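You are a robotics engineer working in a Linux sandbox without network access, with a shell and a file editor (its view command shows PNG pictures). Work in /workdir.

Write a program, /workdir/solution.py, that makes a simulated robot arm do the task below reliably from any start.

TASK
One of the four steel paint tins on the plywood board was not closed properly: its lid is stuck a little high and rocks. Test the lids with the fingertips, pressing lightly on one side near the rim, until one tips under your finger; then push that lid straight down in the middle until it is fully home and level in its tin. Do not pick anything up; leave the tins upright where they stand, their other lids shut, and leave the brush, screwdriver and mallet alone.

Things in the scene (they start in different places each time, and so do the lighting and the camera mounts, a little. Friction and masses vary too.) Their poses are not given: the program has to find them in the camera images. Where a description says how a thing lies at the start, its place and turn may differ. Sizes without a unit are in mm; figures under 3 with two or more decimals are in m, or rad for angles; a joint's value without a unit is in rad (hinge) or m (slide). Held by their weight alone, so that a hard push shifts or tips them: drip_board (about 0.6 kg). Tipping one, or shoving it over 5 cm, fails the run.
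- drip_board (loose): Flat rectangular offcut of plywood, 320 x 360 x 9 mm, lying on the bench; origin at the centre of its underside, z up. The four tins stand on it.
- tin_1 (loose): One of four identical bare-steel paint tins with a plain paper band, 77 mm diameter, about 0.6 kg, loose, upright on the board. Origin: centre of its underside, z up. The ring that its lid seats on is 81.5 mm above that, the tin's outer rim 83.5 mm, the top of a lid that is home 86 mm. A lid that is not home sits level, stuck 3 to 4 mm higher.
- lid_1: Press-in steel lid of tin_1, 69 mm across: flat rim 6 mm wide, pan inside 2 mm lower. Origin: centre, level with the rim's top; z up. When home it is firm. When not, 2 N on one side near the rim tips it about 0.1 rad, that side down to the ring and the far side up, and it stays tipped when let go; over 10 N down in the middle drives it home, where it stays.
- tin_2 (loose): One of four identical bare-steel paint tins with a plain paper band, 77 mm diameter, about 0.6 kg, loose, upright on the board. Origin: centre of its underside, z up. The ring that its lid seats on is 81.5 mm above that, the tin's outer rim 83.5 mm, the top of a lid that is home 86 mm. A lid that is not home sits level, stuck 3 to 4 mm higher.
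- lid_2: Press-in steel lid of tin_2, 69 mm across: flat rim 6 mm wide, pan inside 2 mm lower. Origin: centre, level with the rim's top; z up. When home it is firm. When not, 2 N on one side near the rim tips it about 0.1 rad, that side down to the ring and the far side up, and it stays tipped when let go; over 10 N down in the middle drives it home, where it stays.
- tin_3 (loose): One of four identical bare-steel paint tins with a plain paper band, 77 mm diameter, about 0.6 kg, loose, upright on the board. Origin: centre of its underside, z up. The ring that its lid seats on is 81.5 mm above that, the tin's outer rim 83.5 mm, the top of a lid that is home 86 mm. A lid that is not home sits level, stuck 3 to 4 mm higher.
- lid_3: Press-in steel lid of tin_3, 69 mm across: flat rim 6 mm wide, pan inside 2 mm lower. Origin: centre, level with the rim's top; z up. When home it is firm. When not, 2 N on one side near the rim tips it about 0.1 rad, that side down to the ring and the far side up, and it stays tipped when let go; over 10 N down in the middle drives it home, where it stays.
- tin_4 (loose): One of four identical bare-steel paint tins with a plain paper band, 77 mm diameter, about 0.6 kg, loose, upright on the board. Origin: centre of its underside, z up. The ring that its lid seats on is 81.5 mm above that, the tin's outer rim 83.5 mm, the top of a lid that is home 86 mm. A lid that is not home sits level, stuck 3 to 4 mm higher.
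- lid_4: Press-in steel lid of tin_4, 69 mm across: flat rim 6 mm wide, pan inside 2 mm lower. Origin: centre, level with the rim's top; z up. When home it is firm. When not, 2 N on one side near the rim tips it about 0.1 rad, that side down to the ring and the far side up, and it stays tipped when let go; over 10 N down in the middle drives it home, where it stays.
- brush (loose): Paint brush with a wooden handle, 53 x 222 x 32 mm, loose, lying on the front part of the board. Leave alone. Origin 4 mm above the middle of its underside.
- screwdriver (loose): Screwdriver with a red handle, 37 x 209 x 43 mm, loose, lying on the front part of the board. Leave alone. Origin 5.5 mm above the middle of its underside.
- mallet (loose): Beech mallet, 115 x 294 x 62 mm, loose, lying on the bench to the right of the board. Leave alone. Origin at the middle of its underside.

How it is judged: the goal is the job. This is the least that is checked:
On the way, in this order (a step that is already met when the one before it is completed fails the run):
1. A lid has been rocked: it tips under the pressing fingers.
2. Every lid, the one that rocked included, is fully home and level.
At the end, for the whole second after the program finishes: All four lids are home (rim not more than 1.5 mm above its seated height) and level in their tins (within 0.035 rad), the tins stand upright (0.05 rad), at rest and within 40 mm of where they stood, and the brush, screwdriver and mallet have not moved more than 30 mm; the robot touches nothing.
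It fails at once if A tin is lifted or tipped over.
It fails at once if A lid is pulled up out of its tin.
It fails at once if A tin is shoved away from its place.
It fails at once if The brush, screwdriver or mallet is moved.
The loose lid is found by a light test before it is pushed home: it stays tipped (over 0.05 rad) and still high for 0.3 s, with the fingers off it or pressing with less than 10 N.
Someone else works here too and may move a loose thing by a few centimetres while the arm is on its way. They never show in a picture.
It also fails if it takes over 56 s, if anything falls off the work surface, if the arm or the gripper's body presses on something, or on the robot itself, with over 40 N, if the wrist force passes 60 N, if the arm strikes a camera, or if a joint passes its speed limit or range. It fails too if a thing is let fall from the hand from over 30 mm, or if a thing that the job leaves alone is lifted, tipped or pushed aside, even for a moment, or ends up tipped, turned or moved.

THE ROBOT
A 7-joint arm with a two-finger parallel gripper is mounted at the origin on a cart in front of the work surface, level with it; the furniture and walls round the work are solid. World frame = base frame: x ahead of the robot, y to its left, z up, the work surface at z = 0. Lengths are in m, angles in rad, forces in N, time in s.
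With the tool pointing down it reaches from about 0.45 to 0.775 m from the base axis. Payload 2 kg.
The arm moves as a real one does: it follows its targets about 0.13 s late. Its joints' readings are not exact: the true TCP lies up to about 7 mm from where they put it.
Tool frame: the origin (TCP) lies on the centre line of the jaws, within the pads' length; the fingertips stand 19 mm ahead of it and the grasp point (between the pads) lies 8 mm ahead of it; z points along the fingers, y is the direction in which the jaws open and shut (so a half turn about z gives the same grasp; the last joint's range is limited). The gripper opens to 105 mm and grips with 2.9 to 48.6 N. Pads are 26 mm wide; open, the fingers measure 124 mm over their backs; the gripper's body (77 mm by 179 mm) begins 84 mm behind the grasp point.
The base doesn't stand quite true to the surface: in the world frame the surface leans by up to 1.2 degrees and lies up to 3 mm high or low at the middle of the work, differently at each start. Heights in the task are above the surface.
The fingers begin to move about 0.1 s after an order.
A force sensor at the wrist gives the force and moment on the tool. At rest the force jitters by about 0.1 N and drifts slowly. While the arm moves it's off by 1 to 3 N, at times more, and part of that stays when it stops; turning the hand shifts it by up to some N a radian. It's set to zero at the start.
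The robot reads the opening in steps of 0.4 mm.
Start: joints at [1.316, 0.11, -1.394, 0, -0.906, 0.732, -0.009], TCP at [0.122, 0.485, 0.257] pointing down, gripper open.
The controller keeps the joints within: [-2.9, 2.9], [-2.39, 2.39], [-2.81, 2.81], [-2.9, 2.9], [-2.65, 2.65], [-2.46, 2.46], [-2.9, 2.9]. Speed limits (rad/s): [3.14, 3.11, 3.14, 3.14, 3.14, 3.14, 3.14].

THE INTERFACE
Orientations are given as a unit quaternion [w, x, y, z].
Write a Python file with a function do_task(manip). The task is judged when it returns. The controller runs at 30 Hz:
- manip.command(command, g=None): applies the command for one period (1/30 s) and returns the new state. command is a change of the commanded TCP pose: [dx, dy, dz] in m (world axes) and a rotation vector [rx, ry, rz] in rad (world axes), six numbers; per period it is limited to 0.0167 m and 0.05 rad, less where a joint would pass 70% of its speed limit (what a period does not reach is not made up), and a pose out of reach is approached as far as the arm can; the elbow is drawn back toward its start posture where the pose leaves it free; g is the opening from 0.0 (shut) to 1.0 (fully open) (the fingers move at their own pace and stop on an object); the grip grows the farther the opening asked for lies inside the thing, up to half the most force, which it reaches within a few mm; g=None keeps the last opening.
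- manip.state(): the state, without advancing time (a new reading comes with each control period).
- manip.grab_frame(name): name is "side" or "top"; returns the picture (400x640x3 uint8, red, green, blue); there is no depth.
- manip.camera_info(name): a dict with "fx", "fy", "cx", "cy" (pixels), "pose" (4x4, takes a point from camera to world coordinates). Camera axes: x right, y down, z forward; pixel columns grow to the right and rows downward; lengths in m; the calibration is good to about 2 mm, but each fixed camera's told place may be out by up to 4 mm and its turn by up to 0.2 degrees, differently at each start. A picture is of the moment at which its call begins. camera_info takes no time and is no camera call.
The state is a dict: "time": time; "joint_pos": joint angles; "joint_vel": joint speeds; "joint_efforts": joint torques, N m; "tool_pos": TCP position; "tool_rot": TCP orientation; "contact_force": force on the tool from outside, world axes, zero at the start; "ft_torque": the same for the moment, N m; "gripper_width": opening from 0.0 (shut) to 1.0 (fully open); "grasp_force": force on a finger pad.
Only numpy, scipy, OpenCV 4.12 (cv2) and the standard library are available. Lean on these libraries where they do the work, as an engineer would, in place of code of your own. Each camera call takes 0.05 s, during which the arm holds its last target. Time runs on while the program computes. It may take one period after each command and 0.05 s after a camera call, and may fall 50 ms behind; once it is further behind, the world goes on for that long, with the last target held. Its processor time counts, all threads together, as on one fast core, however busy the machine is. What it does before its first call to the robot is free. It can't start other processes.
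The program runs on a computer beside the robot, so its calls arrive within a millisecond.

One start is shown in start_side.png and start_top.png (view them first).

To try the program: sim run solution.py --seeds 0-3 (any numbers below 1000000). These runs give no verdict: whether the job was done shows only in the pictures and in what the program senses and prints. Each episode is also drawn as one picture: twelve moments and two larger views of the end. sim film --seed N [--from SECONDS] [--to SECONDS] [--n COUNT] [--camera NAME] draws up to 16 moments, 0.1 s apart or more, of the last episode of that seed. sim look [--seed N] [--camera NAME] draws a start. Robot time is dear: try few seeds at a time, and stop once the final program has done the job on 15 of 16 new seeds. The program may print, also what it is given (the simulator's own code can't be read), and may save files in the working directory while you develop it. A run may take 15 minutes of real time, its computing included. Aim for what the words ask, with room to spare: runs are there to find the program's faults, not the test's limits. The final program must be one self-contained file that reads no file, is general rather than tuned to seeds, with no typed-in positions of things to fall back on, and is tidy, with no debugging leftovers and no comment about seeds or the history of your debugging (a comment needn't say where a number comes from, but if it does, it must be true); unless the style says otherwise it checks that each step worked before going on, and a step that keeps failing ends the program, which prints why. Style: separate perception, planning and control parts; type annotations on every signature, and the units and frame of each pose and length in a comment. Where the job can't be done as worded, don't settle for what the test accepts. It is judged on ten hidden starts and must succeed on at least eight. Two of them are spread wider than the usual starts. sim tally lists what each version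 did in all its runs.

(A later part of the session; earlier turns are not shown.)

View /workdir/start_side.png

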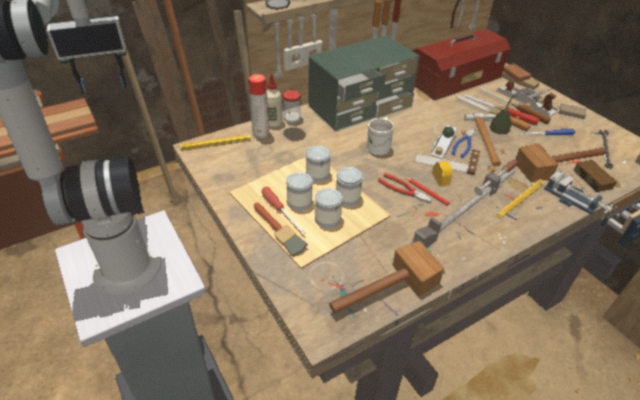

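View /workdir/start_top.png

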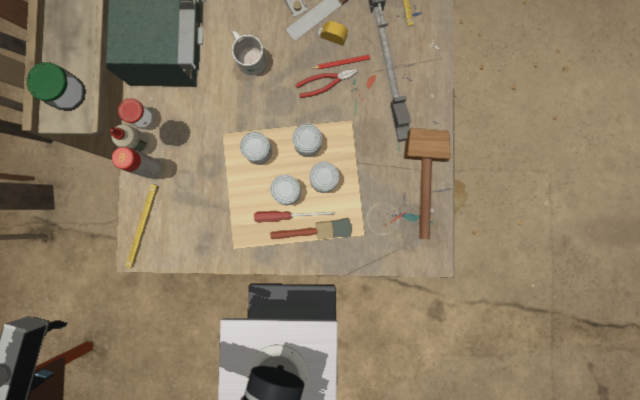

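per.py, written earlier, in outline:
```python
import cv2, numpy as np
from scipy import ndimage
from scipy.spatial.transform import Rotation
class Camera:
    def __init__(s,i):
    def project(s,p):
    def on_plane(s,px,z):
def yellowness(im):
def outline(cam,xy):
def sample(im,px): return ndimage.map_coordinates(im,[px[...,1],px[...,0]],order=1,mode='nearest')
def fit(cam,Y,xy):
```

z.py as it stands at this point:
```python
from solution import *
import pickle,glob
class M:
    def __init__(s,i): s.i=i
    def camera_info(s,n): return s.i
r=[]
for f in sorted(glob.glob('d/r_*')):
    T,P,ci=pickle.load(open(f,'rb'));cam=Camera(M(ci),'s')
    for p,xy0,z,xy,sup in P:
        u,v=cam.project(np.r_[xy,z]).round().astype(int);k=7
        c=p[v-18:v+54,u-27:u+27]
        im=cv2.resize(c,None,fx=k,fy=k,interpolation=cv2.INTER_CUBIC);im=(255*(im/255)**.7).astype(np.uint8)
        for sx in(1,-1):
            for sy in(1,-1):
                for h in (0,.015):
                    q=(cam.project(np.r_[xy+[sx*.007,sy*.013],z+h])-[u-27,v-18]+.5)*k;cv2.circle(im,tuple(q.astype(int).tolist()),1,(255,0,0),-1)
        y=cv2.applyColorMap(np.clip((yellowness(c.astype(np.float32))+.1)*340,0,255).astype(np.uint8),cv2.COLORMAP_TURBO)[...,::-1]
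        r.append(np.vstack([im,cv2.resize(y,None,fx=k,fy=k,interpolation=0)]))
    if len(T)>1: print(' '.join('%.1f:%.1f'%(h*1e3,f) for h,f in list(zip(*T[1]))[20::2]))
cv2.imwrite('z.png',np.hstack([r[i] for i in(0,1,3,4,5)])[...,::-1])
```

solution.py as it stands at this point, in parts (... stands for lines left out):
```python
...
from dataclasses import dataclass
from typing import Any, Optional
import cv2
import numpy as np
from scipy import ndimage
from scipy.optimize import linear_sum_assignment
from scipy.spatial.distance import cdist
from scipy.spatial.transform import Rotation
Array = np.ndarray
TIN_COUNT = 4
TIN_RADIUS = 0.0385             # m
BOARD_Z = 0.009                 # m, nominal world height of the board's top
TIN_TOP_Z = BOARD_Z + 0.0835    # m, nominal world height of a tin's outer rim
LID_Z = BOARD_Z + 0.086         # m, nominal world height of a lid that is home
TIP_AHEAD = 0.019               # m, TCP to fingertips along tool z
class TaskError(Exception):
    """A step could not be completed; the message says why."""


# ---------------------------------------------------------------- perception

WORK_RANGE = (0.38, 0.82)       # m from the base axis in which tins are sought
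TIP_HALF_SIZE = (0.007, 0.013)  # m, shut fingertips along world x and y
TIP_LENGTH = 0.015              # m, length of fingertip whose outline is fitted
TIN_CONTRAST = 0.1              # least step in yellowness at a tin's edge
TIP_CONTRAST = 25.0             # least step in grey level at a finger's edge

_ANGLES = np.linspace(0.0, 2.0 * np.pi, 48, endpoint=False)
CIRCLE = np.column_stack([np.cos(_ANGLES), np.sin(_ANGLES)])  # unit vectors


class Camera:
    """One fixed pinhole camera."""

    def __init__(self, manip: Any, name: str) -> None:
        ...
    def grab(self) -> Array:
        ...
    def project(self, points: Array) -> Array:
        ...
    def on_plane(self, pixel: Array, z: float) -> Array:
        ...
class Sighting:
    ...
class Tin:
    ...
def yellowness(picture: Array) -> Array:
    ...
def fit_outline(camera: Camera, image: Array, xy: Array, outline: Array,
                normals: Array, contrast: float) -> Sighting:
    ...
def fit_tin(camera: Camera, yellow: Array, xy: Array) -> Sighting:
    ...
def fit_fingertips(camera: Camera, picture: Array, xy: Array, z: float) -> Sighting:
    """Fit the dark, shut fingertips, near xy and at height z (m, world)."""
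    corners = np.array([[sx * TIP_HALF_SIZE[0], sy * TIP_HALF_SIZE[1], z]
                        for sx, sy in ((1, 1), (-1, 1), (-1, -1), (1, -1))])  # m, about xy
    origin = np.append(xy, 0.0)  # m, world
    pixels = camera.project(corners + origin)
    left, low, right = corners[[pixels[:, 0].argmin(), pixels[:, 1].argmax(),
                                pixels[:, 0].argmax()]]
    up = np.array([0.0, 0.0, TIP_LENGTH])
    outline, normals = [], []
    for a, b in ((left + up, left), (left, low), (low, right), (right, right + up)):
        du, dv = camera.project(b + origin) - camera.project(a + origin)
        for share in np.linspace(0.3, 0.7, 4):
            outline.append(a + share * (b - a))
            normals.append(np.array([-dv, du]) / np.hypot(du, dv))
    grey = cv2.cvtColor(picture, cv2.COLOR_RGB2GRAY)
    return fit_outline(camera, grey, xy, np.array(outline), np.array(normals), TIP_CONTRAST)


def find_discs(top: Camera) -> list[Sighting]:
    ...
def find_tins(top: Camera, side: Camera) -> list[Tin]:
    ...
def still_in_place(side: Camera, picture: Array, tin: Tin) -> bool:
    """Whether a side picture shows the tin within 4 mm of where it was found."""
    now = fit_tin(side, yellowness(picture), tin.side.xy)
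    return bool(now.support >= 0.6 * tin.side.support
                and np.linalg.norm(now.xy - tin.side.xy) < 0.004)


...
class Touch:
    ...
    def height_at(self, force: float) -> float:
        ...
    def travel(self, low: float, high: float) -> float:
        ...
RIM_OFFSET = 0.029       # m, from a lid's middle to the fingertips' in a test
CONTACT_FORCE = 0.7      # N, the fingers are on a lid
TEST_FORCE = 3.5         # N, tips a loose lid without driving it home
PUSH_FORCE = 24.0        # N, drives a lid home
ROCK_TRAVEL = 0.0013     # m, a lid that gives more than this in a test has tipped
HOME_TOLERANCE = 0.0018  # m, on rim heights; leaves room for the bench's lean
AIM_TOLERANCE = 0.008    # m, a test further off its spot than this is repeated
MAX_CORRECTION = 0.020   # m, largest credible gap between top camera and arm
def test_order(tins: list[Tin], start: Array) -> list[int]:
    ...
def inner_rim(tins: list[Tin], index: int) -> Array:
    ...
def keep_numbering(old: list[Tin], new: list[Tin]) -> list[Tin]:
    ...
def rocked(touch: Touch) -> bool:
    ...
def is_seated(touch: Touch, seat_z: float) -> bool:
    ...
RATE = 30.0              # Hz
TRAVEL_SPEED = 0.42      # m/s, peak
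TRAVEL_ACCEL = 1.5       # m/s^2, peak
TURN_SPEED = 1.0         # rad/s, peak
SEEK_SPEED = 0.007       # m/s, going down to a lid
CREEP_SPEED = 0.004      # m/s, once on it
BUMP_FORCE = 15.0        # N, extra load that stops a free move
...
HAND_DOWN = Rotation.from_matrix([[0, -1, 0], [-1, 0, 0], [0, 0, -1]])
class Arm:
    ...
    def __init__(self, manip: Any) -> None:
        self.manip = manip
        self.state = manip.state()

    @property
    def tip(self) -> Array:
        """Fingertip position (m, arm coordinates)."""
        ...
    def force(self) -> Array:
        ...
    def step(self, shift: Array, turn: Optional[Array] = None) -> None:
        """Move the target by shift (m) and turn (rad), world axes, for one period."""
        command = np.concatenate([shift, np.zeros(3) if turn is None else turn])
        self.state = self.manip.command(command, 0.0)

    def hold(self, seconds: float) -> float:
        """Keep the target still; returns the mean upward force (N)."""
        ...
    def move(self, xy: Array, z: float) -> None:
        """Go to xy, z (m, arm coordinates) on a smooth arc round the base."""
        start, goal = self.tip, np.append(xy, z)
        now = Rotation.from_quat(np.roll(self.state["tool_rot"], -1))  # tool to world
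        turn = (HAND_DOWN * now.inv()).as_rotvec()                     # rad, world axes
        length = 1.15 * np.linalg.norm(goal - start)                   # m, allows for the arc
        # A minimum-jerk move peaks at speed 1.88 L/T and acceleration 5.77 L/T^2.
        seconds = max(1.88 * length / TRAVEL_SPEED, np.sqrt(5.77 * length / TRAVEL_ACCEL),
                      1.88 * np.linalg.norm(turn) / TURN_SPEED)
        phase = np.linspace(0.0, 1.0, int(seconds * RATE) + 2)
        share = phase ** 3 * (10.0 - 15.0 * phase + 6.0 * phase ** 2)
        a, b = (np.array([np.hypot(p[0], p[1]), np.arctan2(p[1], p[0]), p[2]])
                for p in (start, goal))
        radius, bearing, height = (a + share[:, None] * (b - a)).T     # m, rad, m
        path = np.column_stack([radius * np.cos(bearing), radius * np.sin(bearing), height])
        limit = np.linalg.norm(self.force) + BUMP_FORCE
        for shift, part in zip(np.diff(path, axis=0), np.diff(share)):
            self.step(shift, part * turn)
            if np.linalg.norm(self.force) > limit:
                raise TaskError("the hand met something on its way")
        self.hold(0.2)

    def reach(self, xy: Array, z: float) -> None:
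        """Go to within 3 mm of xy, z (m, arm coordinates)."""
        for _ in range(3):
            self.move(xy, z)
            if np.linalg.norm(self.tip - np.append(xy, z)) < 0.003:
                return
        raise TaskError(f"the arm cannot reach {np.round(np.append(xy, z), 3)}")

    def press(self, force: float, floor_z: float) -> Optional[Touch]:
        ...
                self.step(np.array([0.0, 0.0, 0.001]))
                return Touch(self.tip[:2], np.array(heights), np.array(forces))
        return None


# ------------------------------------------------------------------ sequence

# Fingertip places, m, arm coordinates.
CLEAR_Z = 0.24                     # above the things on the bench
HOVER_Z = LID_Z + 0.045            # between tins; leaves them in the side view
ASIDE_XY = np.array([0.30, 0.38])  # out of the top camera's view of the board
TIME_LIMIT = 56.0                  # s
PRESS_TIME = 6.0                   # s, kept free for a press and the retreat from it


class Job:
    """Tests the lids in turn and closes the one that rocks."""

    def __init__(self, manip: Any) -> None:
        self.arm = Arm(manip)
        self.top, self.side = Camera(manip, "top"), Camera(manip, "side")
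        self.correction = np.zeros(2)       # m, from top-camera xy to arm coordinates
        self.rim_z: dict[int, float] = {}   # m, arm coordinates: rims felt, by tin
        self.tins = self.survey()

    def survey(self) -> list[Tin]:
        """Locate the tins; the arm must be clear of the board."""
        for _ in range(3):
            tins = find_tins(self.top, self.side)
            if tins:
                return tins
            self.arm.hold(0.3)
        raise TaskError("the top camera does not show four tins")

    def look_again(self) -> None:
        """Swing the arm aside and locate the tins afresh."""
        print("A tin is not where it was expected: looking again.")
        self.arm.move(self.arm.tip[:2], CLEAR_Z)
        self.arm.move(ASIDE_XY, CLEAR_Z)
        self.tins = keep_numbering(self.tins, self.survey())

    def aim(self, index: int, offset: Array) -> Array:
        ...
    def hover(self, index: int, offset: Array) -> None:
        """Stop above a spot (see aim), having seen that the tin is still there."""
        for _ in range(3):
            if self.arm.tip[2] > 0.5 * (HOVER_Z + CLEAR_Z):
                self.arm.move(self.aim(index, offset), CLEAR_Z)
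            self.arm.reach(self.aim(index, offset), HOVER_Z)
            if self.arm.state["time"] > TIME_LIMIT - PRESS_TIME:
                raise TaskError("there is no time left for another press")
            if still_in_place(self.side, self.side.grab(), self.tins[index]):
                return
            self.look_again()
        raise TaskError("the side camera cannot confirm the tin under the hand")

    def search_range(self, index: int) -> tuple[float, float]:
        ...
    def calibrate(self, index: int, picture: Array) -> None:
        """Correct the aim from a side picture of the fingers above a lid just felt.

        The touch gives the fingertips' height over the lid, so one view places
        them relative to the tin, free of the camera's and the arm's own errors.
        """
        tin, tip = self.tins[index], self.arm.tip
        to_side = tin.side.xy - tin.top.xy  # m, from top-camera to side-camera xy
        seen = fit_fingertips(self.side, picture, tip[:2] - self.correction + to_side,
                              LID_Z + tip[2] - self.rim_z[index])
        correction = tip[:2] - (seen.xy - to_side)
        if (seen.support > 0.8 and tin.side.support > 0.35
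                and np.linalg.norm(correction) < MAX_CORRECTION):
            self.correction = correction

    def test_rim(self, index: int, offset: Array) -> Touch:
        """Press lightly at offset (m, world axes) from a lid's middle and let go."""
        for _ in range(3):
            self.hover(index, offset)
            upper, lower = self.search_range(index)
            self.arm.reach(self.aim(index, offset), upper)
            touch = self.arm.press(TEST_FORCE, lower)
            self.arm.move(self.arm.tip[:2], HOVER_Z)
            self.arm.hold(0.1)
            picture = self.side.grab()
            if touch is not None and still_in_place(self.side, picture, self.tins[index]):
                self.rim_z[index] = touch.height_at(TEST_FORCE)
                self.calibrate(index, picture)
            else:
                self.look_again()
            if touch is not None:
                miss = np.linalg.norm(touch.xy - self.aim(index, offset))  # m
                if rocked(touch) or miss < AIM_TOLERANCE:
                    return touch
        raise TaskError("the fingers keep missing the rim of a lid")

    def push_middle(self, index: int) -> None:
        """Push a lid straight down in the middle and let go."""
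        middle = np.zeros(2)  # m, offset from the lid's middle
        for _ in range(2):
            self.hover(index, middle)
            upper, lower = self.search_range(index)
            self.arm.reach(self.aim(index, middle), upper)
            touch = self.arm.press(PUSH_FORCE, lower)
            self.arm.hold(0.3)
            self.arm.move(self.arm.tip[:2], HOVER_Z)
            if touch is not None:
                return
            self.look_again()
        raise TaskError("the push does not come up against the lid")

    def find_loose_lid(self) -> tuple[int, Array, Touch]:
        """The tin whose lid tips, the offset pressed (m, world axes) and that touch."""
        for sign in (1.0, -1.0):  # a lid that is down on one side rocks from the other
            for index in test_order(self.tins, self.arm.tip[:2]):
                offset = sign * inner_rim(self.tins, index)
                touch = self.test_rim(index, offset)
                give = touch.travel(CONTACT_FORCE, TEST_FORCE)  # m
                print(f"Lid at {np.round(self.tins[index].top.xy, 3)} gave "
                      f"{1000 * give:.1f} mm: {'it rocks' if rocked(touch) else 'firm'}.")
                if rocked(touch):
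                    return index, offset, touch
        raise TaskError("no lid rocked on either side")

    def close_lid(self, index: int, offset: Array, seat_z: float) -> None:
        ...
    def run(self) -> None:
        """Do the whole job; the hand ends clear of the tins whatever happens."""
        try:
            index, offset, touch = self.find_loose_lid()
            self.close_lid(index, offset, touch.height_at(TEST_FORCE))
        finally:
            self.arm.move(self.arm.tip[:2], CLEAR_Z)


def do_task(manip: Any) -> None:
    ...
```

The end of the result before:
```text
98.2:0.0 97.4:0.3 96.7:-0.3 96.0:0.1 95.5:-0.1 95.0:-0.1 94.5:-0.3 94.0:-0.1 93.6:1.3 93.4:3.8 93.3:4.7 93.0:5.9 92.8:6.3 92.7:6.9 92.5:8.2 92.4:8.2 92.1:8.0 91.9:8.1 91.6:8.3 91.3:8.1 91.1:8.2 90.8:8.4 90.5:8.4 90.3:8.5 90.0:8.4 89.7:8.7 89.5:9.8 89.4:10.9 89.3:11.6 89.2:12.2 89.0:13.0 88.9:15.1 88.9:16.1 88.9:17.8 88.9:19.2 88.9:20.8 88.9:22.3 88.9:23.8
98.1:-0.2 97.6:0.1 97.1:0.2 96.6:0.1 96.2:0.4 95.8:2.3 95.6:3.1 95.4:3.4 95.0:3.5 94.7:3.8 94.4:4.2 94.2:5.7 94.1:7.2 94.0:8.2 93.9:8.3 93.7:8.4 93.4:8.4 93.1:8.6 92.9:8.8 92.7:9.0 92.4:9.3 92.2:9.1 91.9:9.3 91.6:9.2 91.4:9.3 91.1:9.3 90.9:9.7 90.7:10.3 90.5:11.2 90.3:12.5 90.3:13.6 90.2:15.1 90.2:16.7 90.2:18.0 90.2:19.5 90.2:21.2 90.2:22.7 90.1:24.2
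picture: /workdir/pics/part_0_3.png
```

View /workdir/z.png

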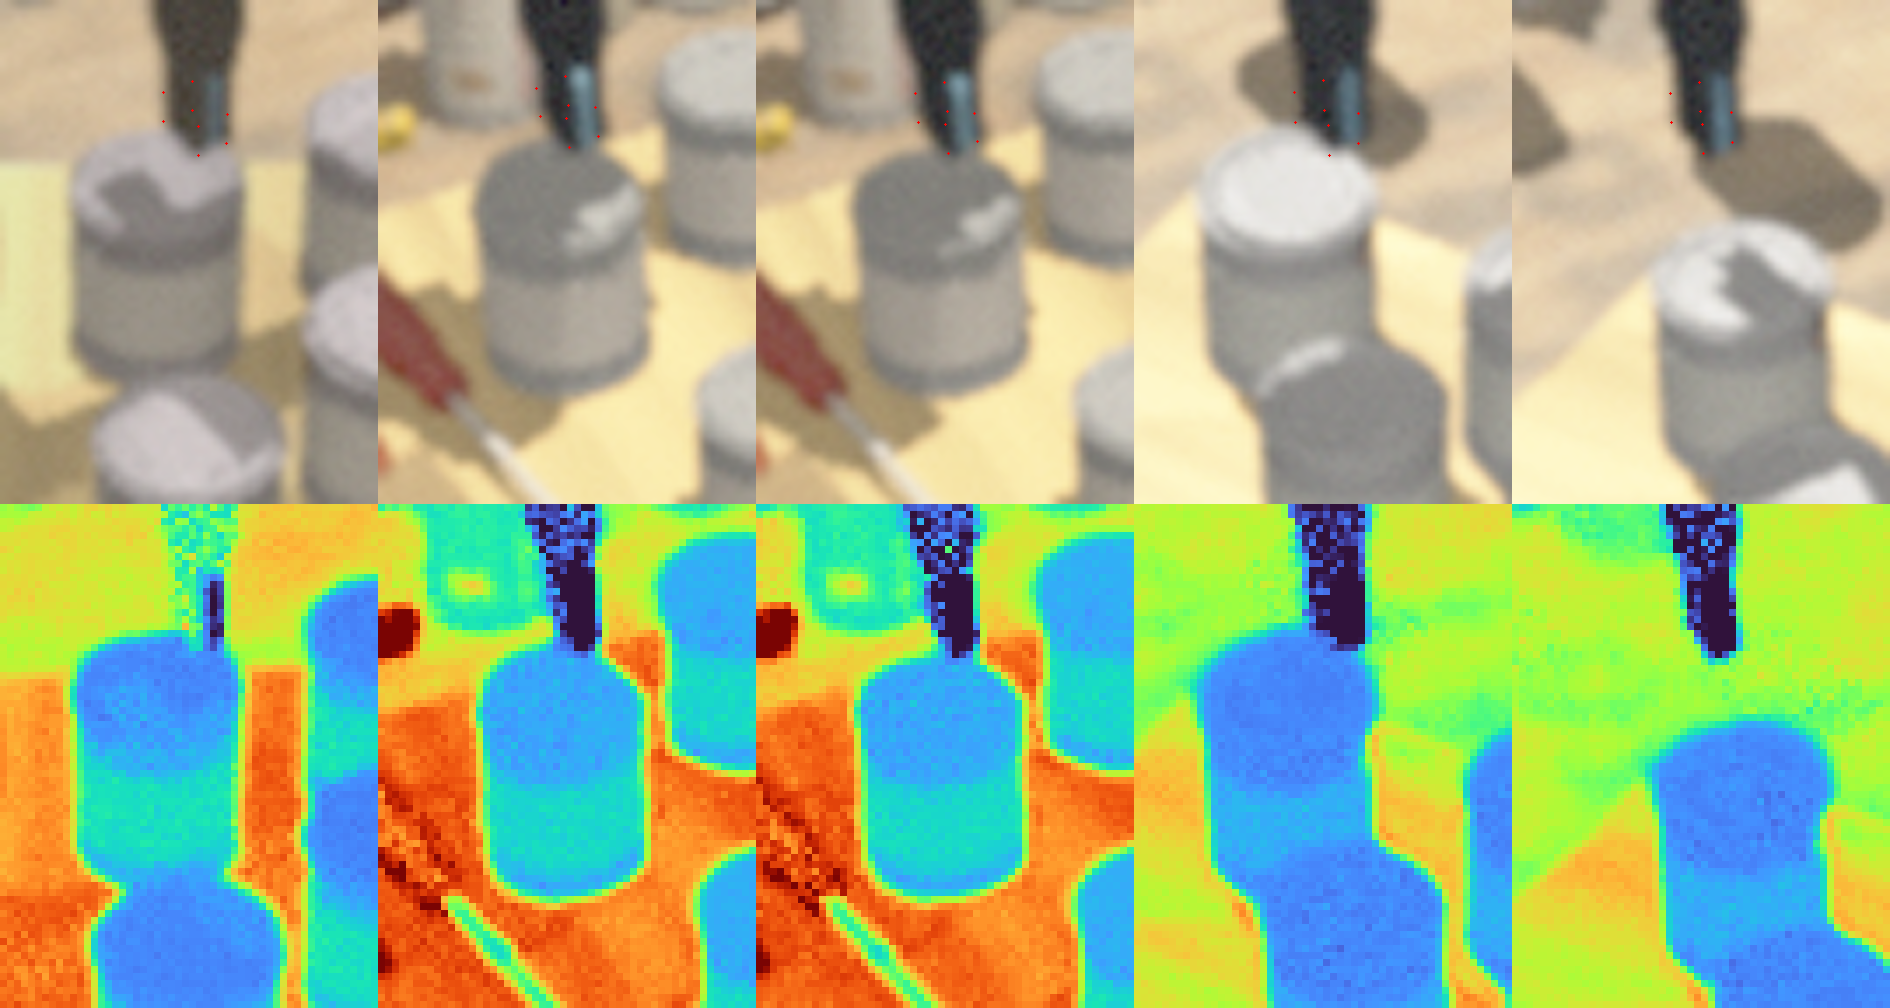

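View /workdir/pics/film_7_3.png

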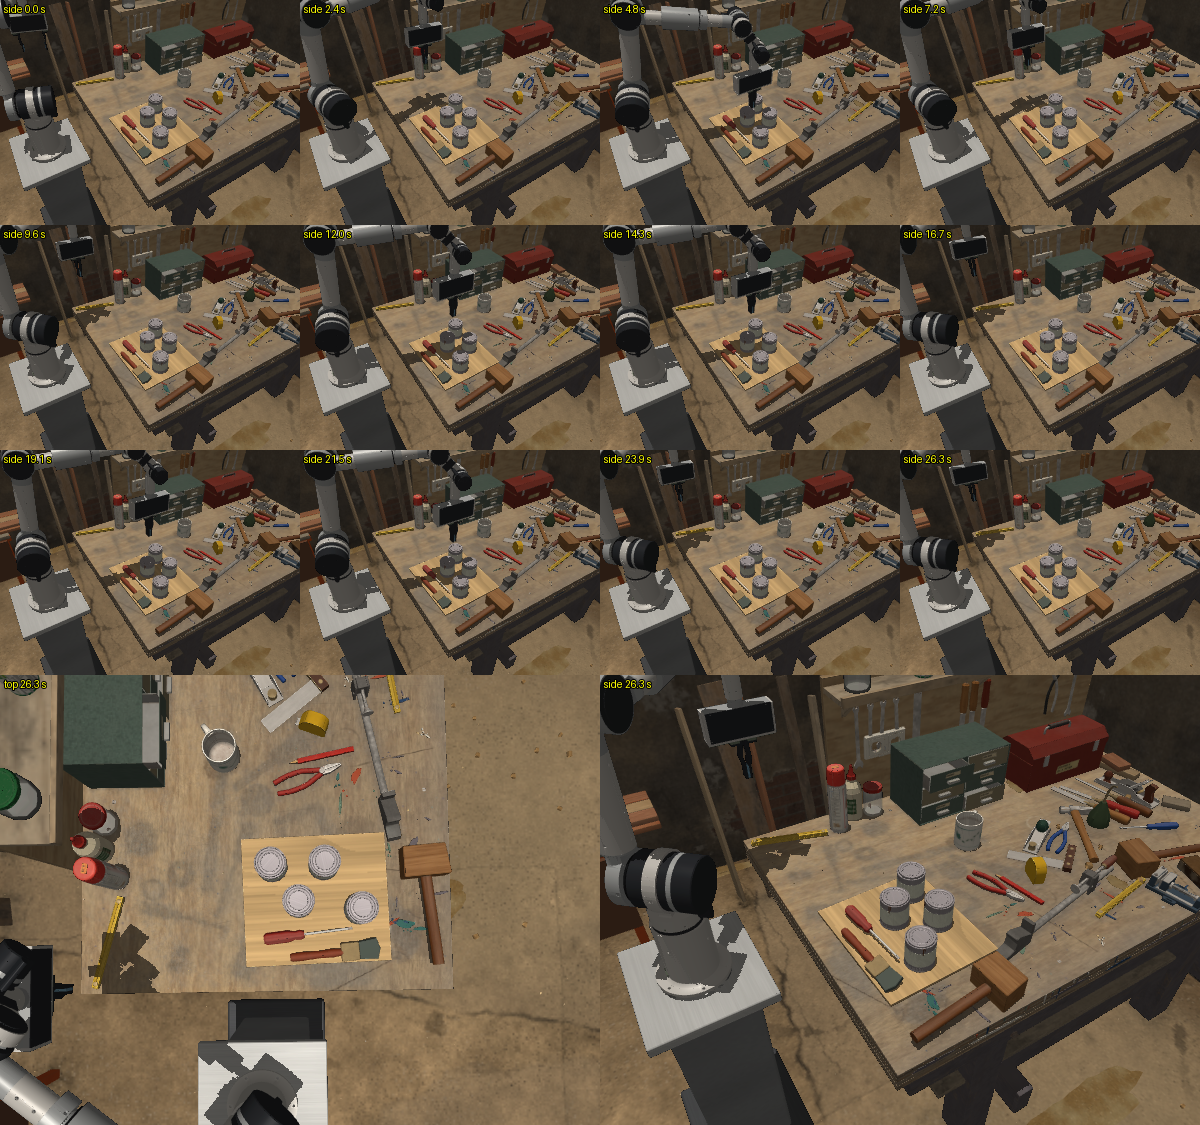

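```bash
cd /workdir; python3 - <<'E'
s=open('solution.py').read()
def R(a,b):
    global s
    assert s.count(a)==1,a
    s=s.replace(a,b)
R('''shows the tin within 4 mm of where it was found."""''','''shows the tin where it was found."""''')
R("tin.side.xy) < 0.004)","tin.side.xy) < MOVED_DISTANCE)")
R("""at a finger's edge
""","""at a finger's edge
MOVED_DISTANCE = 0.008          # m; a shadow alone shifts a tin's fit by a few mm
""")
R('''        self.state = manip.state()
''','''        self.state = manip.state()
        self.target = self.tip  # m, arm coordinates: where the fingertips are sent
        # Commanded orientation, tool to world.
        self.attitude = Rotation.from_quat(np.roll(self.state["tool_rot"], -1))
''')
R('''        self.state = self.manip.command(command, 0.0)
''','''        self.state = self.manip.command(command, 0.0)
        self.target = self.target + shift
        self.attitude = Rotation.from_rotvec(command[3:]) * self.attitude
''')
R('''        start, goal = self.tip, np.append(xy, z)
        now = Rotation.from_quat(np.roll(self.state["tool_rot"], -1))  # tool to world
        turn = (HAND_DOWN * now.inv()).as_rotvec()                     # rad, world axes
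''','''        start, goal = self.target, np.append(xy, z)
        turn = (HAND_DOWN * self.attitude.inv()).as_rotvec()           # rad, world axes
''')
R('''            if np.linalg.norm(self.tip - np.append(xy, z)) < 0.003:
                return
''','''            for _ in range(5):
                if np.linalg.norm(self.tip - self.target) < 0.004:
                    return
                self.hold(0.1)
            self.target = self.tip  # the controller has dropped part of the move
''')
R("Go to within 3 mm","Go to within 4 mm")
R('''        self.correction = np.zeros(2)       # m, from top-camera xy to arm coordinates
''','''        self.corrections: list[Array] = []  # m, from top-camera xy to arm coordinates
''')
R('''    def survey(self)''','''    @property
    def correction(self) -> Array:
        """Mean measured shift (m) from top-camera xy to arm coordinates."""
        return np.mean(self.corrections, axis=0) if self.corrections else np.zeros(2)

    def survey(self)''')
R("self.correction = correction","self.corrections.append(correction)")
open('solution.py','w').write(s)
E
cat >> dbg.txt <<'E'
_m=Arm.move
def _move(s,xy,z):
    _m(s,xy,z);e=(s.tip-s.target)*1e3
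    if np.linalg.norm(e)>2.5: print('      err',e.round(1),s.target.round(3),s.state['joint_pos'].round(2))
Arm.move=_move
E
cat solution.py dbg.txt > gt.py; cat >> gt.py <<'E'
def do_task(m):
    j=Job(m);a=j.arm;X=np.array([t.top.xy for t in j.tins]);D=np.array([[.060,0],[-.060,0],[0,.063],[0,-.063]])
    i=int(np.argmax([cdist(X[k]+D,np.delete(X,k,0)).min() for k in range(4)]))
    print('clear',cdist(X[i]+D,np.delete(X,i,0)).min())
    j.test_rim(i,inner_rim(j.tins,i));c=j.aim(i,np.zeros(2));o=[]
    for d in D:
        u=d/np.linalg.norm(d);a.move(c+d,.115);a.move(c+d,j.rim_z[i]-.008);a.hold(.1)
        f0=np.mean([(a.step(np.zeros(3)),a.force)[1] for _ in range(5)],0)
        for k in range(150):
            a.step(np.r_[-u*.006/30,0])
            if (a.force-f0)[:2]@u>.7:break
        o.append((a.tip[:2]-c)@u*1e3);a.move(c+d,a.target[2]);a.move(c+d,.115)
    e=np.array([o[0]-o[1],o[2]-o[3]])/2
    print('touch',np.round(o,1),'centre-aim',e.round(1),'uncorrected',(e+j.correction*1e3).round(1))
E
sim run gt.py --seeds 1-4
```

```text
seed 1: ran (30.77 s)
  peaks (forces smoothed over 0.04 s; joint_speed as a share of its limit): {'wrist_N': 5.29, 'joint_speed': 0.29}
  printed:
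    [602.  73.][  2. -10.] 1.00/0.54; [512.  -3.][ 5. -8.] 1.00/0.77; [610. 198.][  3. -12.] 1.00/0.75; [496. 165.][ 4. -8.] 0.96/0.90;
    clear 0.08223507165524069
     t8.6 F4 xy[511.8  26.2] start 113.0 z 91.02 give 0.30 sink 0.00 prevpeak 3.0
          corr [ 4.  -2.8] sup 0.8125
          err [-0.9  2.   1.4] [ 0.576 -0.006  0.115] [-0.02  0.37 -1.38  0.   -0.77  0.63 -1.59]
          err [1.5 1.1 2.3] [ 0.456 -0.006  0.115] [-0.02  0.07 -1.72  0.   -0.85  0.51 -1.59]
          err [0.4 1.5 2.3] [ 0.516 -0.069  0.115] [-0.14  0.23 -1.54  0.   -0.8   0.57 -1.71]
    touch [42.9 51.7 51.7 49.9] centre-aim [-4.4  0.9] uncorrected [-0.4 -2. ]
seed 2: ran (31.1 s)
  peaks (forces smoothed over 0.04 s; joint_speed as a share of its limit): {'wrist_N': 4.99, 'joint_speed': 0.29}
  printed:
    [ 545. -217.][-1.  6.] 0.98/0.77; [540.   3.][ 3. 12.] 1.00/0.73; [ 601. -106.][-0.  6.] 1.00/0.69; [ 495. -120.][-2.  6.] 1.00/0.52;
    clear 0.07506748785595284
     t8.9 F4 xy[539.8 -25.3] start 112.9 z 92.32 give 3.46 sink 0.00 prevpeak 1.8
          corr [-0.6  5. ] sup 1.0
          err [ 1.6 -0.1  2.4] [0.479 0.008 0.115] [ 0.01  0.13 -1.65  0.   -0.83  0.53 -1.56]
          err [-0.5  3.  -0. ] [ 0.539 -0.055  0.084] [-0.11  0.31 -1.52  0.   -0.76  0.55 -1.68]
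    touch [40.1 54.4 47.  54.3] centre-aim [-7.1 -3.7] uncorrected [-7.7  1.3]
seed 3: ran (32.37 s)
  peaks (forces smoothed over 0.04 s; joint_speed as a share of its limit): {'wrist_N': 4.7, 'joint_speed': 0.3}
  printed:
    [ 586. -162.][-2. -1.] 1.00/0.65; [583. -33.][-1. -1.] 1.00/0.67; [492. -99.][ 2. -1.] 1.00/0.77; [ 474. -250.][ 1. -0.] 1.00/0.75;
    clear 0.08937201181462451
          chk 2.2 0.73/0.75
     t9.9 F4 xy[ 473.7 -220.3] start 112.9 z 87.91 give 0.29 sink 0.00 prevpeak 2.2
          chk 2.5 0.75/0.75
          corr [-0.1  7.1] sup 1.0
          err [-1.9 -1.2  1.4] [ 0.534 -0.242  0.115] [-0.44  0.4  -1.34  0.   -0.76  0.64 -2.01]
          err [2.1 1.3 2.1] [ 0.414 -0.242  0.115] [-0.54  0.13 -1.65  0.   -0.83  0.53 -2.11]
          err [2.7 1.1 0.9] [ 0.414 -0.242  0.08 ] [-0.54  0.17 -1.7   0.   -0.79  0.48 -2.11]
          err [-0.7  2.7  0.6] [ 0.474 -0.305  0.08 ] [-0.58  0.37 -1.46  0.   -0.75  0.56 -2.15]
    touch [44.9 49.4 51.6 48.8] centre-aim [-2.2  1.4] uncorrected [-2.3  8.6]
seed 4: stopped at 2.27 s: the arm or the gripper's body pressed on something with over 40 N (gripper body/arm wrist3 on tool_upstand_c1) (2.27 s)
  peaks (forces smoothed over 0.04 s; joint_speed as a share of its limit): {'wrist_N': 48.25, 'joint_speed': 0.43}
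  printed:
    [579.  22.][ 1. -2.] 1.00/0.83; [ 505. -117.][3. 1.] 1.00/0.92; [ 612. -108.][2. 1.] 1.00/0.92; [686.   3.][ 1. -3.] 0.92/0.75;
    clear 0.050835062856584436
seed 1 drawn, picture: /workdir/pics/film_11_1.png
seed 2 drawn, picture: /workdir/pics/film_11_2.png
seed 3 drawn, picture: /workdir/pics/film_11_3.png
seed 4 drawn, picture: /workdir/pics/film_11_4.png
4 run
```

```bash
cd /workdir; cat > z.py <<'E'
from per import *
import pickle,glob
log,fr,ct,cs=pickle.load(open(sorted(glob.glob('d/e1*'))[0],'rb'))
T,S=Camera(ct),Camera(cs);o=[]
for C,im,box in((T,fr[0][1],(0,0,300,400)),(S,fr[0][2],(30,0,330,400))):
    im=(255*(cv2.resize(im,None,fx=3,fy=3,interpolation=2)/255)**.6).astype(np.uint8)
    for x in(.2,.3,.4,.5,.6):
        for y in(.3,.4,.5):
            a,b=[tuple(((C.project(np.array([x,y,z]))+.5)*3).astype(int).tolist()) for z in(0,.4)]
            cv2.circle(im,a,3,(0,0,255),-1);cv2.putText(im,'%.1f,%.1f'%(x,y),a,0,.4,(0,0,255))
            if y==.4: cv2.line(im,a,b,(0,255,0))
    o.append(im[:,box[0]*3:box[2]*3])
cv2.imwrite('z.png',np.hstack(o)[...,::-1])
E
python3 z.py
```

View /workdir/z.png

View /workdir/pics/film_11_4.png

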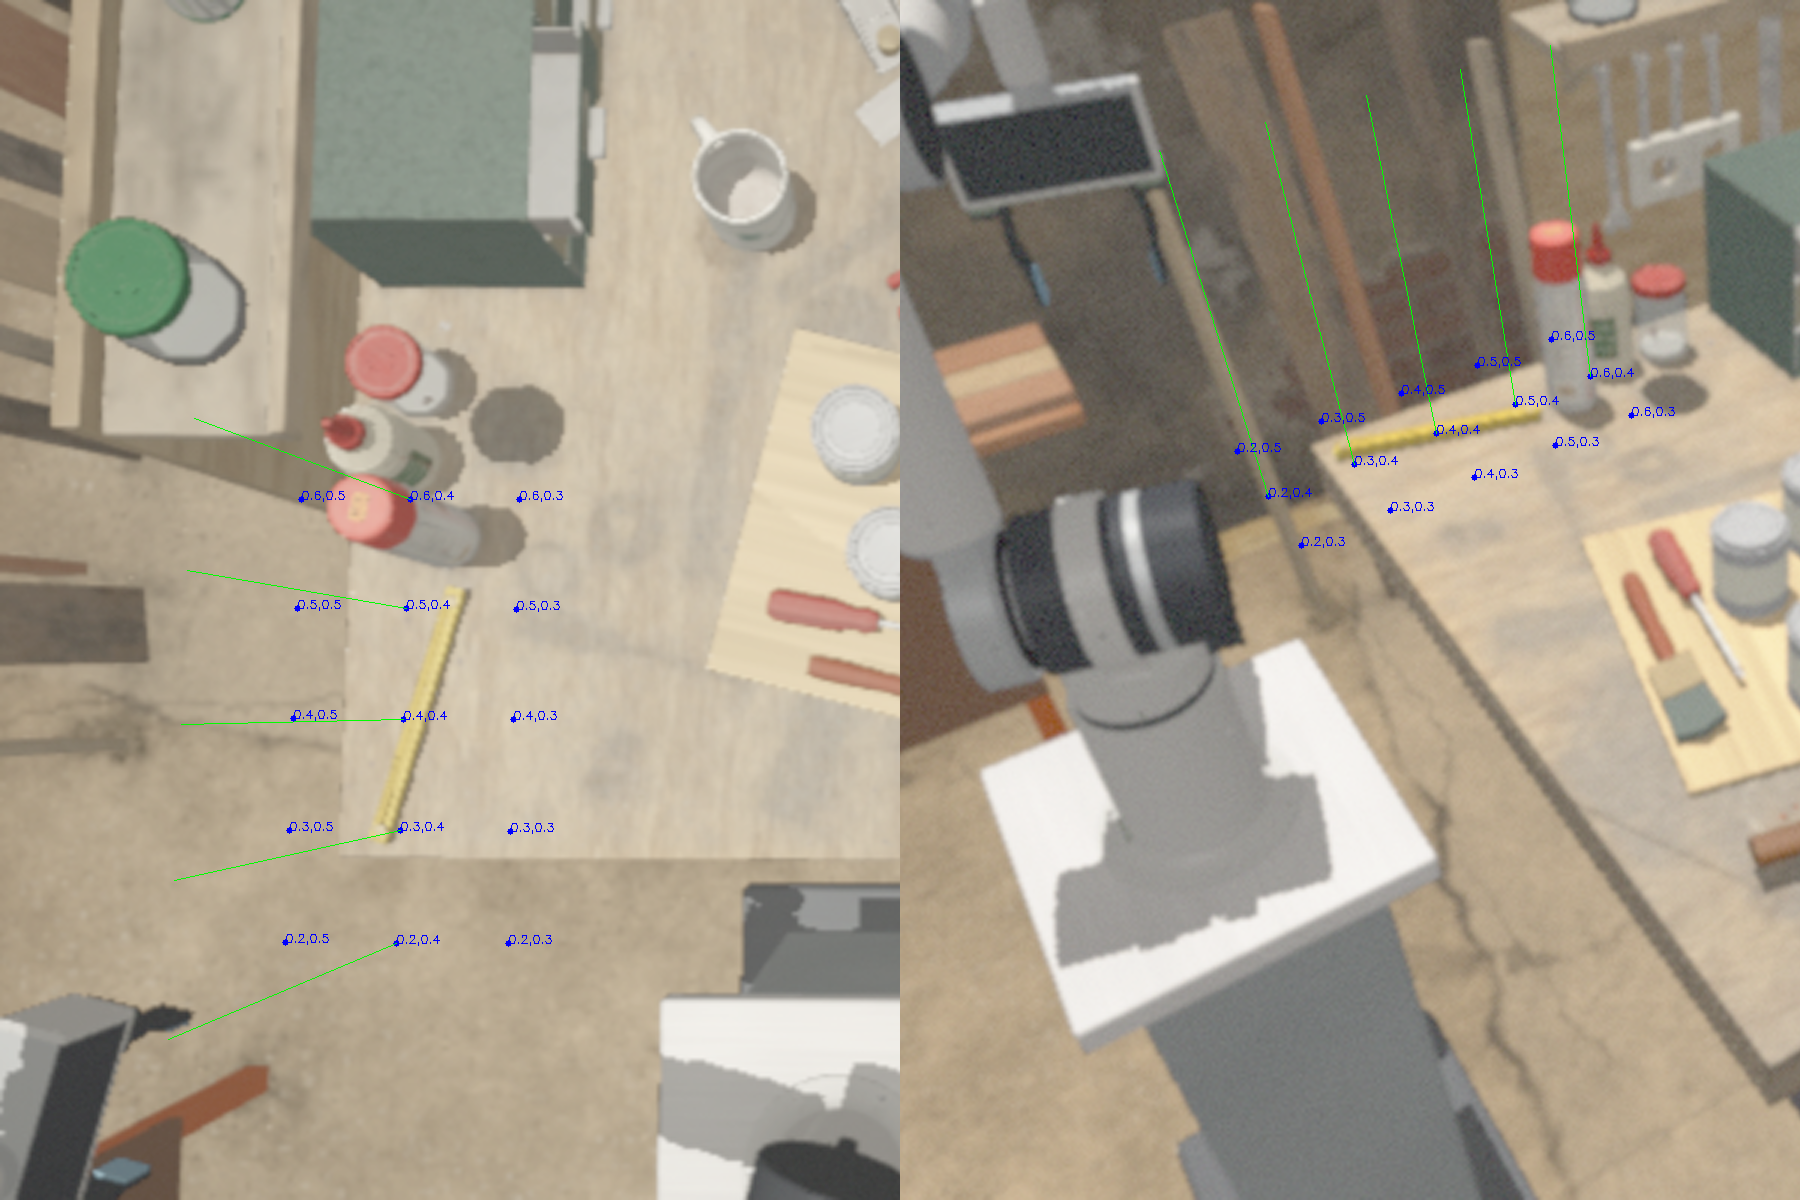

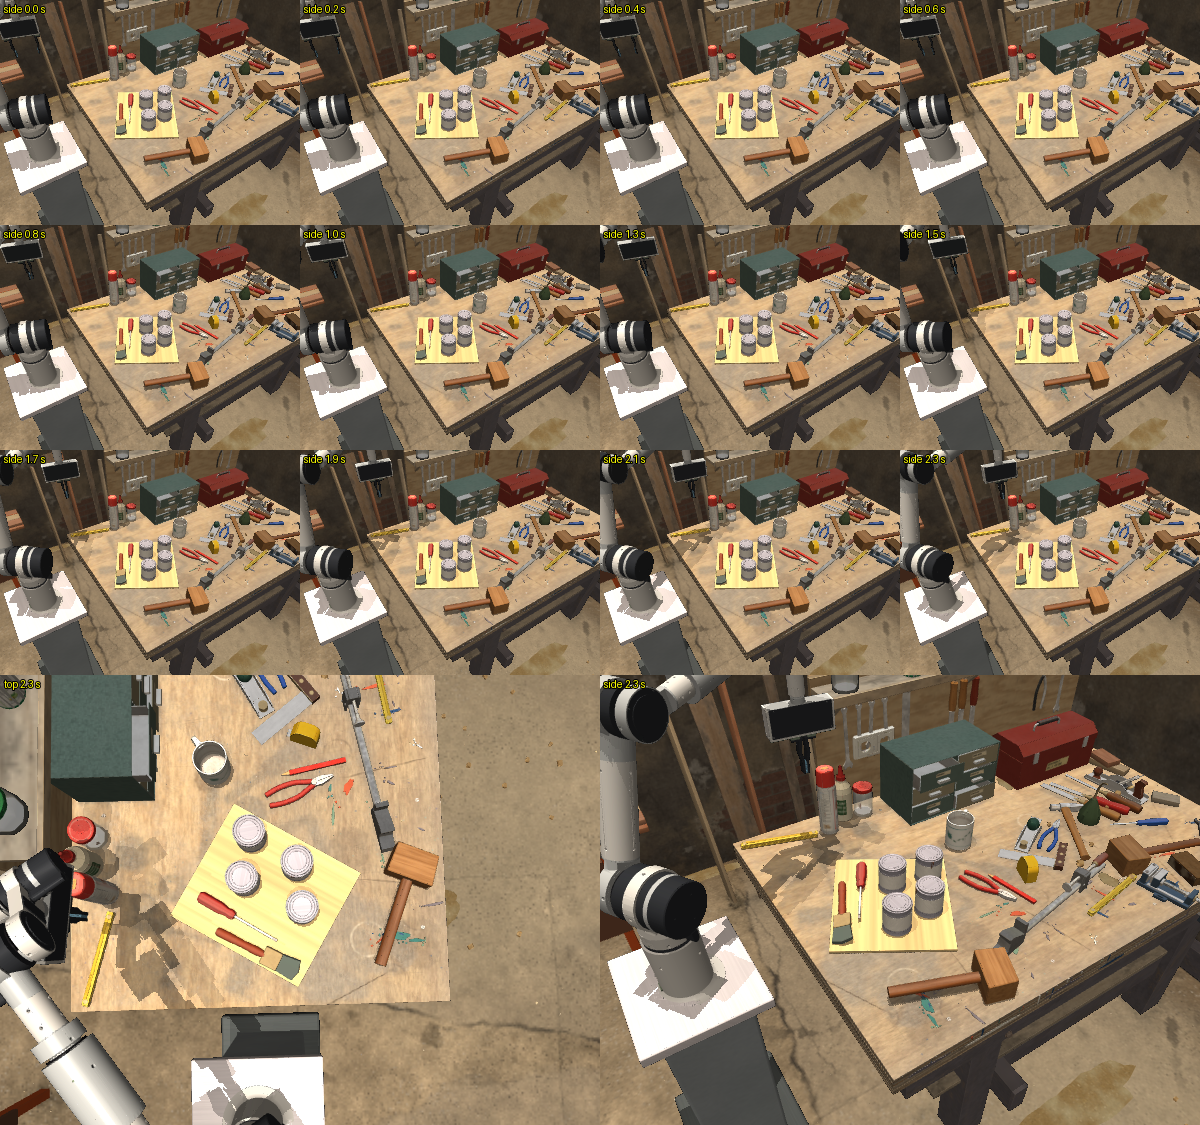

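```bash
cd /workdir; cat > z.py <<'E'
import solution as S
from solution import *
import pickle,glob
class M:
    def __init__(s,i): s.i=i
    def camera_info(s,n): return s.i
def lin(cam,p,xy):
    u,v=cam.project(np.r_[xy,LID_Z]).round().astype(int);g=p[v-2:v+4,u-5:u+6].reshape(-1,3).mean(0)
    q=p/g*g.mean();return (.5*(q[...,0]+q[...,1])-q[...,2])/100
F=sorted(glob.glob('d/r_*'))
for f,tin in((F[0],[.500,.157]),(F[1],[.543,.015]),(F[3],[.580,.020])):
    T,P,ci=pickle.load(open(f,'rb'));cam=Camera(M(ci),'s');tin=np.array(tin);print()
    for p,xy0,z,xy,sup in P:
        p=p.astype(np.float32);a=fit_tin(cam,yellowness(p),tin);b=fit_tin(cam,lin(cam,p,tin),tin)
        S.TIP_HALF_SIZE=(.0087,.013);c=fit_fingertips(cam,p,xy0,z);d=fit_fingertips(cam,p[...,[0,0,0]].copy(),xy0,z)
        r=lambda v:(v*1e3).round(1)
        print('tin log',r(a.xy-tin),'%.2f'%a.support,'lin',r(b.xy-tin),'%.2f'%b.support,'finger-old',r(c.xy-xy),'red',r(d.xy-xy))
E
python3 z.py
```

```text

tin log [0. 0.] 0.00 lin [0. 0.] 0.00 finger-old [0.9 0.5] red [0.8 0.3]

tin log [-24.9 -22.4] 0.44 lin [-26.3 -25.7] 0.73 finger-old [ 1.3 -0.7] red [ 1.3 -1.3]
tin log [-24.8 -21.7] 0.44 lin [-27.2 -26.3] 0.79 finger-old [ 1.  -0.2] red [1.1 0.2]
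tin log [-24.8 -21.9] 0.48 lin [-26.8 -25.8] 0.75 finger-old [ 1.4 -0.5] red [ 1.5 -0.6]
```

```bash
cd /workdir; sed -i 's/((F\[0\],\[.500,.157\]),(F\[1\],\[.543,.015\]),(F\[3\],\[.580,.020\]))/((F[1],[.500,.157]),(F[1],[.517,-.011]),(F[2],[.543,.015]),(F[0],[.580,.020]))/' z.py; python3 z.py
```

```text

tin log [-1.1 -0.4] 0.77 lin [-0.8 -1.2] 0.81 finger-old [ 1.3 -0.7] red [ 1.3 -1.3]
tin log [-0.5 -0.9] 0.79 lin [-1.1 -2.2] 0.88 finger-old [ 1.  -0.2] red [1.1 0.2]
tin log [-1.5 -1.3] 0.69 lin [-0.6 -2.2] 0.85 finger-old [ 1.4 -0.5] red [ 1.5 -0.6]

tin log [-0.8  0.1] 0.77 lin [-2.  -0.8] 0.77 finger-old [ 1.3 -0.7] red [ 1.3 -1.3]
tin log [-0.8  0.1] 0.77 lin [-2.1 -0.8] 0.77 finger-old [ 1.  -0.2] red [1.1 0.2]
tin log [-0.8  0.1] 0.77 lin [-2.  -0.8] 0.77 finger-old [ 1.4 -0.5] red [ 1.5 -0.6]

tin log [-0.3  0.6] 0.67 lin [-1.5 -0.6] 0.62 finger-old [ 1.5 -0.3] red [ 2.4 -2. ]
tin log [-1.6 -2.2] 0.73 lin [-2.7 -3.3] 0.73 finger-old [ 1.5 -3.2] red [ 1.2 -4. ]
tin log [-1.7 -2.3] 0.62 lin [-2.6 -3.3] 0.62 finger-old [ 1.6 -0.1] red [ 3.9 -2.3]

tin log [0.  0.2] 0.79 lin [-1.1 -0.6] 0.75 finger-old [0.9 0.5] red [0.8 0.3]
```

```bash
cd /workdir; python3 - <<'E'
s=open('solution.py').read()
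def R(a,b):
    global s
    assert s.count(a)==1,a
    s=s.replace(a,b)
R("(0.007, 0.013)","(0.009, 0.013)")
R("least step in grey level","least step in red level")
R('''    grey = cv2.cvtColor(picture, cv2.COLOR_RGB2GRAY)
    return fit_outline(camera, grey,''','''    red = picture[..., 0]  # the blue pads are dark in this channel too
    return fit_outline(camera, red,''')
R('''# Fingertip places, m, arm coordinates.
CLEAR_Z = 0.24                     # above the things on the bench
HOVER_Z = LID_Z + 0.045            # between tins; leaves them in the side view
ASIDE_XY = np.array([0.30, 0.38])  # out of the top camera's view of the board
''','''# Fingertip waypoints, m, arm coordinates. The hand comes and goes by the gate,
# close to the base, to keep away from the shelf and cans along the bench's left edge.
HOVER_Z = LID_Z + 0.045            # over the tins, leaving them in the side view
TRANSIT_Z = LID_Z + 0.070          # to and from the board
GATE_XY = np.array([0.45, 0.14])
ASIDE_XY = np.array([0.29, 0.37])  # out of the top camera's view of the board
''')
R("PRESS_TIME = 6.0 ","PRESS_TIME = 7.0 ")
R('''        self.arm.move(self.arm.tip[:2], CLEAR_Z)
        self.arm.move(ASIDE_XY, CLEAR_Z)
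        self.tins = keep_numbering(self.tins, self.survey())
''','''        self.arm.move(GATE_XY, TRANSIT_Z)
        self.arm.move(ASIDE_XY, TRANSIT_Z)
        self.tins = keep_numbering(self.tins, self.survey())
        self.arm.move(GATE_XY, TRANSIT_Z)
''')
R('''        """Swing the arm aside and locate the tins afresh."""
''','''        """Swing the arm aside, locate the tins afresh and come back to the gate."""
        self.check_time()
''')
R('''    def look_again(''','''    def check_time(self) -> None:
        """Give up unless another step fits within the time limit."""
        if self.arm.state["time"] > TIME_LIMIT - STEP_TIME:
            raise TaskError("there is no time left for another step")

    def look_again(''')
R("PRESS_TIME = 7.0                   # s, kept free for a press and the retreat from it","STEP_TIME = 7.0                    # s, enough for one press or one fresh look")
R('''            if self.arm.tip[2] > 0.5 * (HOVER_Z + CLEAR_Z):
                self.arm.move(self.aim(index, offset), CLEAR_Z)
            self.arm.reach(self.aim(index, offset), HOVER_Z)
            if self.arm.state["time"] > TIME_LIMIT - PRESS_TIME:
                raise TaskError("there is no time left for another press")
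''','''            self.check_time()
            self.arm.reach(self.aim(index, offset), HOVER_Z)
''')
R('''        try:
            index, offset, touch''','''        try:
            self.arm.reach(GATE_XY, TRANSIT_Z)
            index, offset, touch''')
R("self.arm.move(self.arm.tip[:2], CLEAR_Z)","self.arm.rise(TRANSIT_Z)")
s=s.replace("self.arm.move(self.arm.tip[:2], HOVER_Z)","self.arm.rise(HOVER_Z)")
R('''    def reach(self''','''    def rise(self, z: float) -> None:
        """Go straight up to at least z (m, arm coordinates)."""
        self.move(self.target[:2], max(z, self.target[2]))

    def reach(self''')
open('solution.py','w').write(s)
E
cat solution.py dbg.txt > dev.py; sim run dev.py --seeds 3-6
```

```text
seed 3: ran (25.58 s)
  peaks (forces smoothed over 0.04 s; joint_speed as a share of its limit): {'wrist_N': 26.52, 'joint_speed': 0.3}
  printed:
    [ 586. -162.][-2. -1.] 1.00/0.65; [583. -33.][-1. -1.] 1.00/0.67; [492. -99.][ 2. -1.] 1.00/0.77; [ 474. -250.][ 1. -0.] 1.00/0.75;
          chk 2.9 0.58/0.67
     t8.8 F4 xy[582.9 -62.1] start 113.5 z 90.99 give 3.10 sink 0.00 prevpeak 1.8
          chk 1.8 0.48/0.67
          corr [-6.2  3.9] sup 1.0
    Lid at [ 0.583 -0.033] gave 3.1 mm: it rocks.
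          chk 3.9 0.50/0.67
     t14.5 F24 xy[576.7 -28.7] start 101.4 z 88.44 give 0.29 sink 4.38 prevpeak 4.1
          chk 6.2 0.56/0.67
     t18.7 F4 xy[576.7   0.6] start 101.8 z 90.87 give 0.22 sink 0.00 prevpeak 25.4
          chk 5.8 0.58/0.67
          corr [-5.6  4.3] sup 1.0
          chk 3.0 0.62/0.67
     t22.9 F4 xy[577.3 -57.7] start 101.1 z 90.53 give 0.25 sink 0.00 prevpeak 4.6
          chk 3.4 0.62/0.67
          corr [-5.4  4.2] sup 1.0
    Done: the lid is home, level and firm.
seed 4: ran (34.68 s)
  peaks (forces smoothed over 0.04 s; joint_speed as a share of its limit): {'wrist_N': 25.95, 'joint_speed': 0.31}
  printed:
    [579.  22.][ 1. -2.] 1.00/0.83; [ 505. -117.][3. 1.] 1.00/0.92; [ 612. -108.][2. 1.] 1.00/0.92; [686.   3.][ 1. -3.] 0.92/0.75;
     t8.0 F4 xy[579.4  -6.7] start 113.5 z 92.88 give 0.27 sink 0.00 prevpeak 1.6
          corr [-1.2  0.3] sup 1.0
    Lid at [0.579 0.022] gave 0.3 mm: firm.
     t13.0 F4 xy[685.  -26.3] start 106.1 z 91.29 give 0.31 sink 0.00 prevpeak 4.6
          corr [-0.3  0.2] sup 1.0
    Lid at [0.686 0.003] gave 0.3 mm: firm.
          err [1.3 2.1 2.3] [ 0.612 -0.079  0.14 ] [-0.13  0.46 -1.2   0.   -0.75  0.73 -1.71]
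          chk 1.0 0.65/0.92
     t17.9 F4 xy[611.9 -78.7] start 105.4 z 92.87 give 3.27 sink 0.00 prevpeak 5.3
          chk 1.3 0.67/0.92
          corr [-0.3  0.2] sup 0.6875
    Lid at [ 0.612 -0.108] gave 3.3 mm: it rocks.
          chk 1.5 0.77/0.92
     t23.6 F24 xy[ 612.1 -107.9] start 103.1 z 90.42 give 1.06 sink 3.97 prevpeak 4.4
          chk 1.8 0.81/0.92
     t27.8 F4 xy[ 611.9 -137.2] start 103.1 z 92.77 give 0.24 sink 0.00 prevpeak 25.0
          chk 1.7 0.85/0.92
          corr [0.2 1.2] sup 1.0
          chk 1.1 0.65/0.92
     t32.0 F4 xy[612.5 -77.8] start 103.2 z 92.59 give 0.20 sink 0.00 prevpeak 5.4
          chk 1.1 0.69/0.92
          corr [0.2 1.2] sup 0.75
    Done: the lid is home, level and firm.
seed 5: ran (34.25 s)
  peaks (forces smoothed over 0.04 s; joint_speed as a share of its limit): {'wrist_N': 25.61, 'joint_speed': 0.3}
  printed:
    [578. -22.][0. 7.] 0.94/0.81; [538. 122.][2. 9.] 0.94/0.83; [641.  98.][2. 6.] 0.85/0.73; [588. 225.][1. 7.] 0.85/0.52;
     t7.5 F4 xy[537.6  93.8] start 113.6 z 93.74 give 0.27 sink 0.00 prevpeak 2.1
          corr [-3.2  4.7] sup 1.0
    Lid at [0.538 0.122] gave 0.3 mm: firm.
          chk 2.1 0.69/0.73
     t12.3 F4 xy[638.4 131.9] start 107.0 z 93.88 give 0.27 sink 0.00 prevpeak 4.4
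          chk 1.7 0.69/0.73
          corr [-4.6  1.2] sup 1.0
    Lid at [0.641 0.098] gave 0.3 mm: firm.
     t17.6 F4 xy[573.8   8.1] start 107.3 z 92.52 give 3.24 sink 0.00 prevpeak 5.1
          corr [-3.7  2. ] sup 1.0
    Lid at [ 0.578 -0.022] gave 3.2 mm: it rocks.
          err [ 0.1 -0.7  2.4] [ 0.575 -0.02   0.14 ] [-0.05  0.35 -1.34  0.   -0.79  0.66 -1.61]
     t23.2 F24 xy[574.8 -20.1] start 102.8 z 89.49 give 0.48 sink 4.15 prevpeak 4.5
          err [0.2 0.4 2.6] [ 0.575 -0.049  0.14 ] [-0.09  0.35 -1.34  0.   -0.79  0.66 -1.66]
          chk 1.7 0.85/0.81
     t27.6 F4 xy[574.7 -49.5] start 102.8 z 91.15 give 0.21 sink 0.00 prevpeak 25.0
          corr [-3.6  2.5] sup 1.0
     t31.6 F4 xy[574.8   9.6] start 101.7 z 92.18 give 0.22 sink 0.00 prevpeak 4.6
          corr [-3.2  3.1] sup 1.0
    Done: the lid is home, level and firm.
seed 6: ran (29.22 s)
  peaks (forces smoothed over 0.04 s; joint_speed as a share of its limit): {'wrist_N': 25.98, 'joint_speed': 0.3}
  printed:
    [496. -33.][4. 7.] 1.00/0.92; [579.  38.][4. 7.] 0.94/0.69; [474.  86.][5. 6.] 0.88/0.83; [596. 150.][6. 8.] 0.90/0.65;
     t7.3 F4 xy[474.1  56.9] start 112.9 z 94.96 give 0.26 sink 0.00 prevpeak 1.4
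          corr [-6.  -1.8] sup 1.0
    Lid at [0.474 0.086] gave 0.3 mm: firm.
          err [-1.5  2.   1.5] [0.573 0.066 0.14 ] [ 0.11  0.35 -1.34  0.   -0.78  0.67 -1.47]
     t12.5 F4 xy[573.3  66. ] start 108.4 z 93.53 give 3.40 sink 0.00 prevpeak 5.4
          chk 2.0 0.75/0.69
          corr [-5.9  1.7] sup 1.0
    Lid at [0.579 0.038] gave 3.4 mm: it rocks.
          chk 2.4 0.71/0.69
     t18.2 F24 xy[573.4  40.4] start 104.1 z 90.81 give 1.36 sink 3.87 prevpeak 4.3
          chk 2.0 0.65/0.69
     t22.4 F4 xy[573.4  11.5] start 104.2 z 92.96 give 0.24 sink 0.00 prevpeak 25.1
          chk 1.7 0.67/0.69
          corr [-5.9  1.7] sup 0.75
          chk 1.8 0.73/0.69
     t26.6 F4 xy[573.4  69.4] start 103.2 z 93.16 give 0.21 sink 0.00 prevpeak 4.5
          chk 1.9 0.75/0.69
          corr [-5.6  3.3] sup 1.0
    Done: the lid is home, level and firm.
seed 3 drawn, picture: /workdir/pics/film_15_3.png
seed 4 drawn, picture: /workdir/pics/film_15_4.png
seed 5 drawn, picture: /workdir/pics/film_15_5.png
seed 6 drawn, picture: /workdir/pics/film_15_6.png
4 run
```

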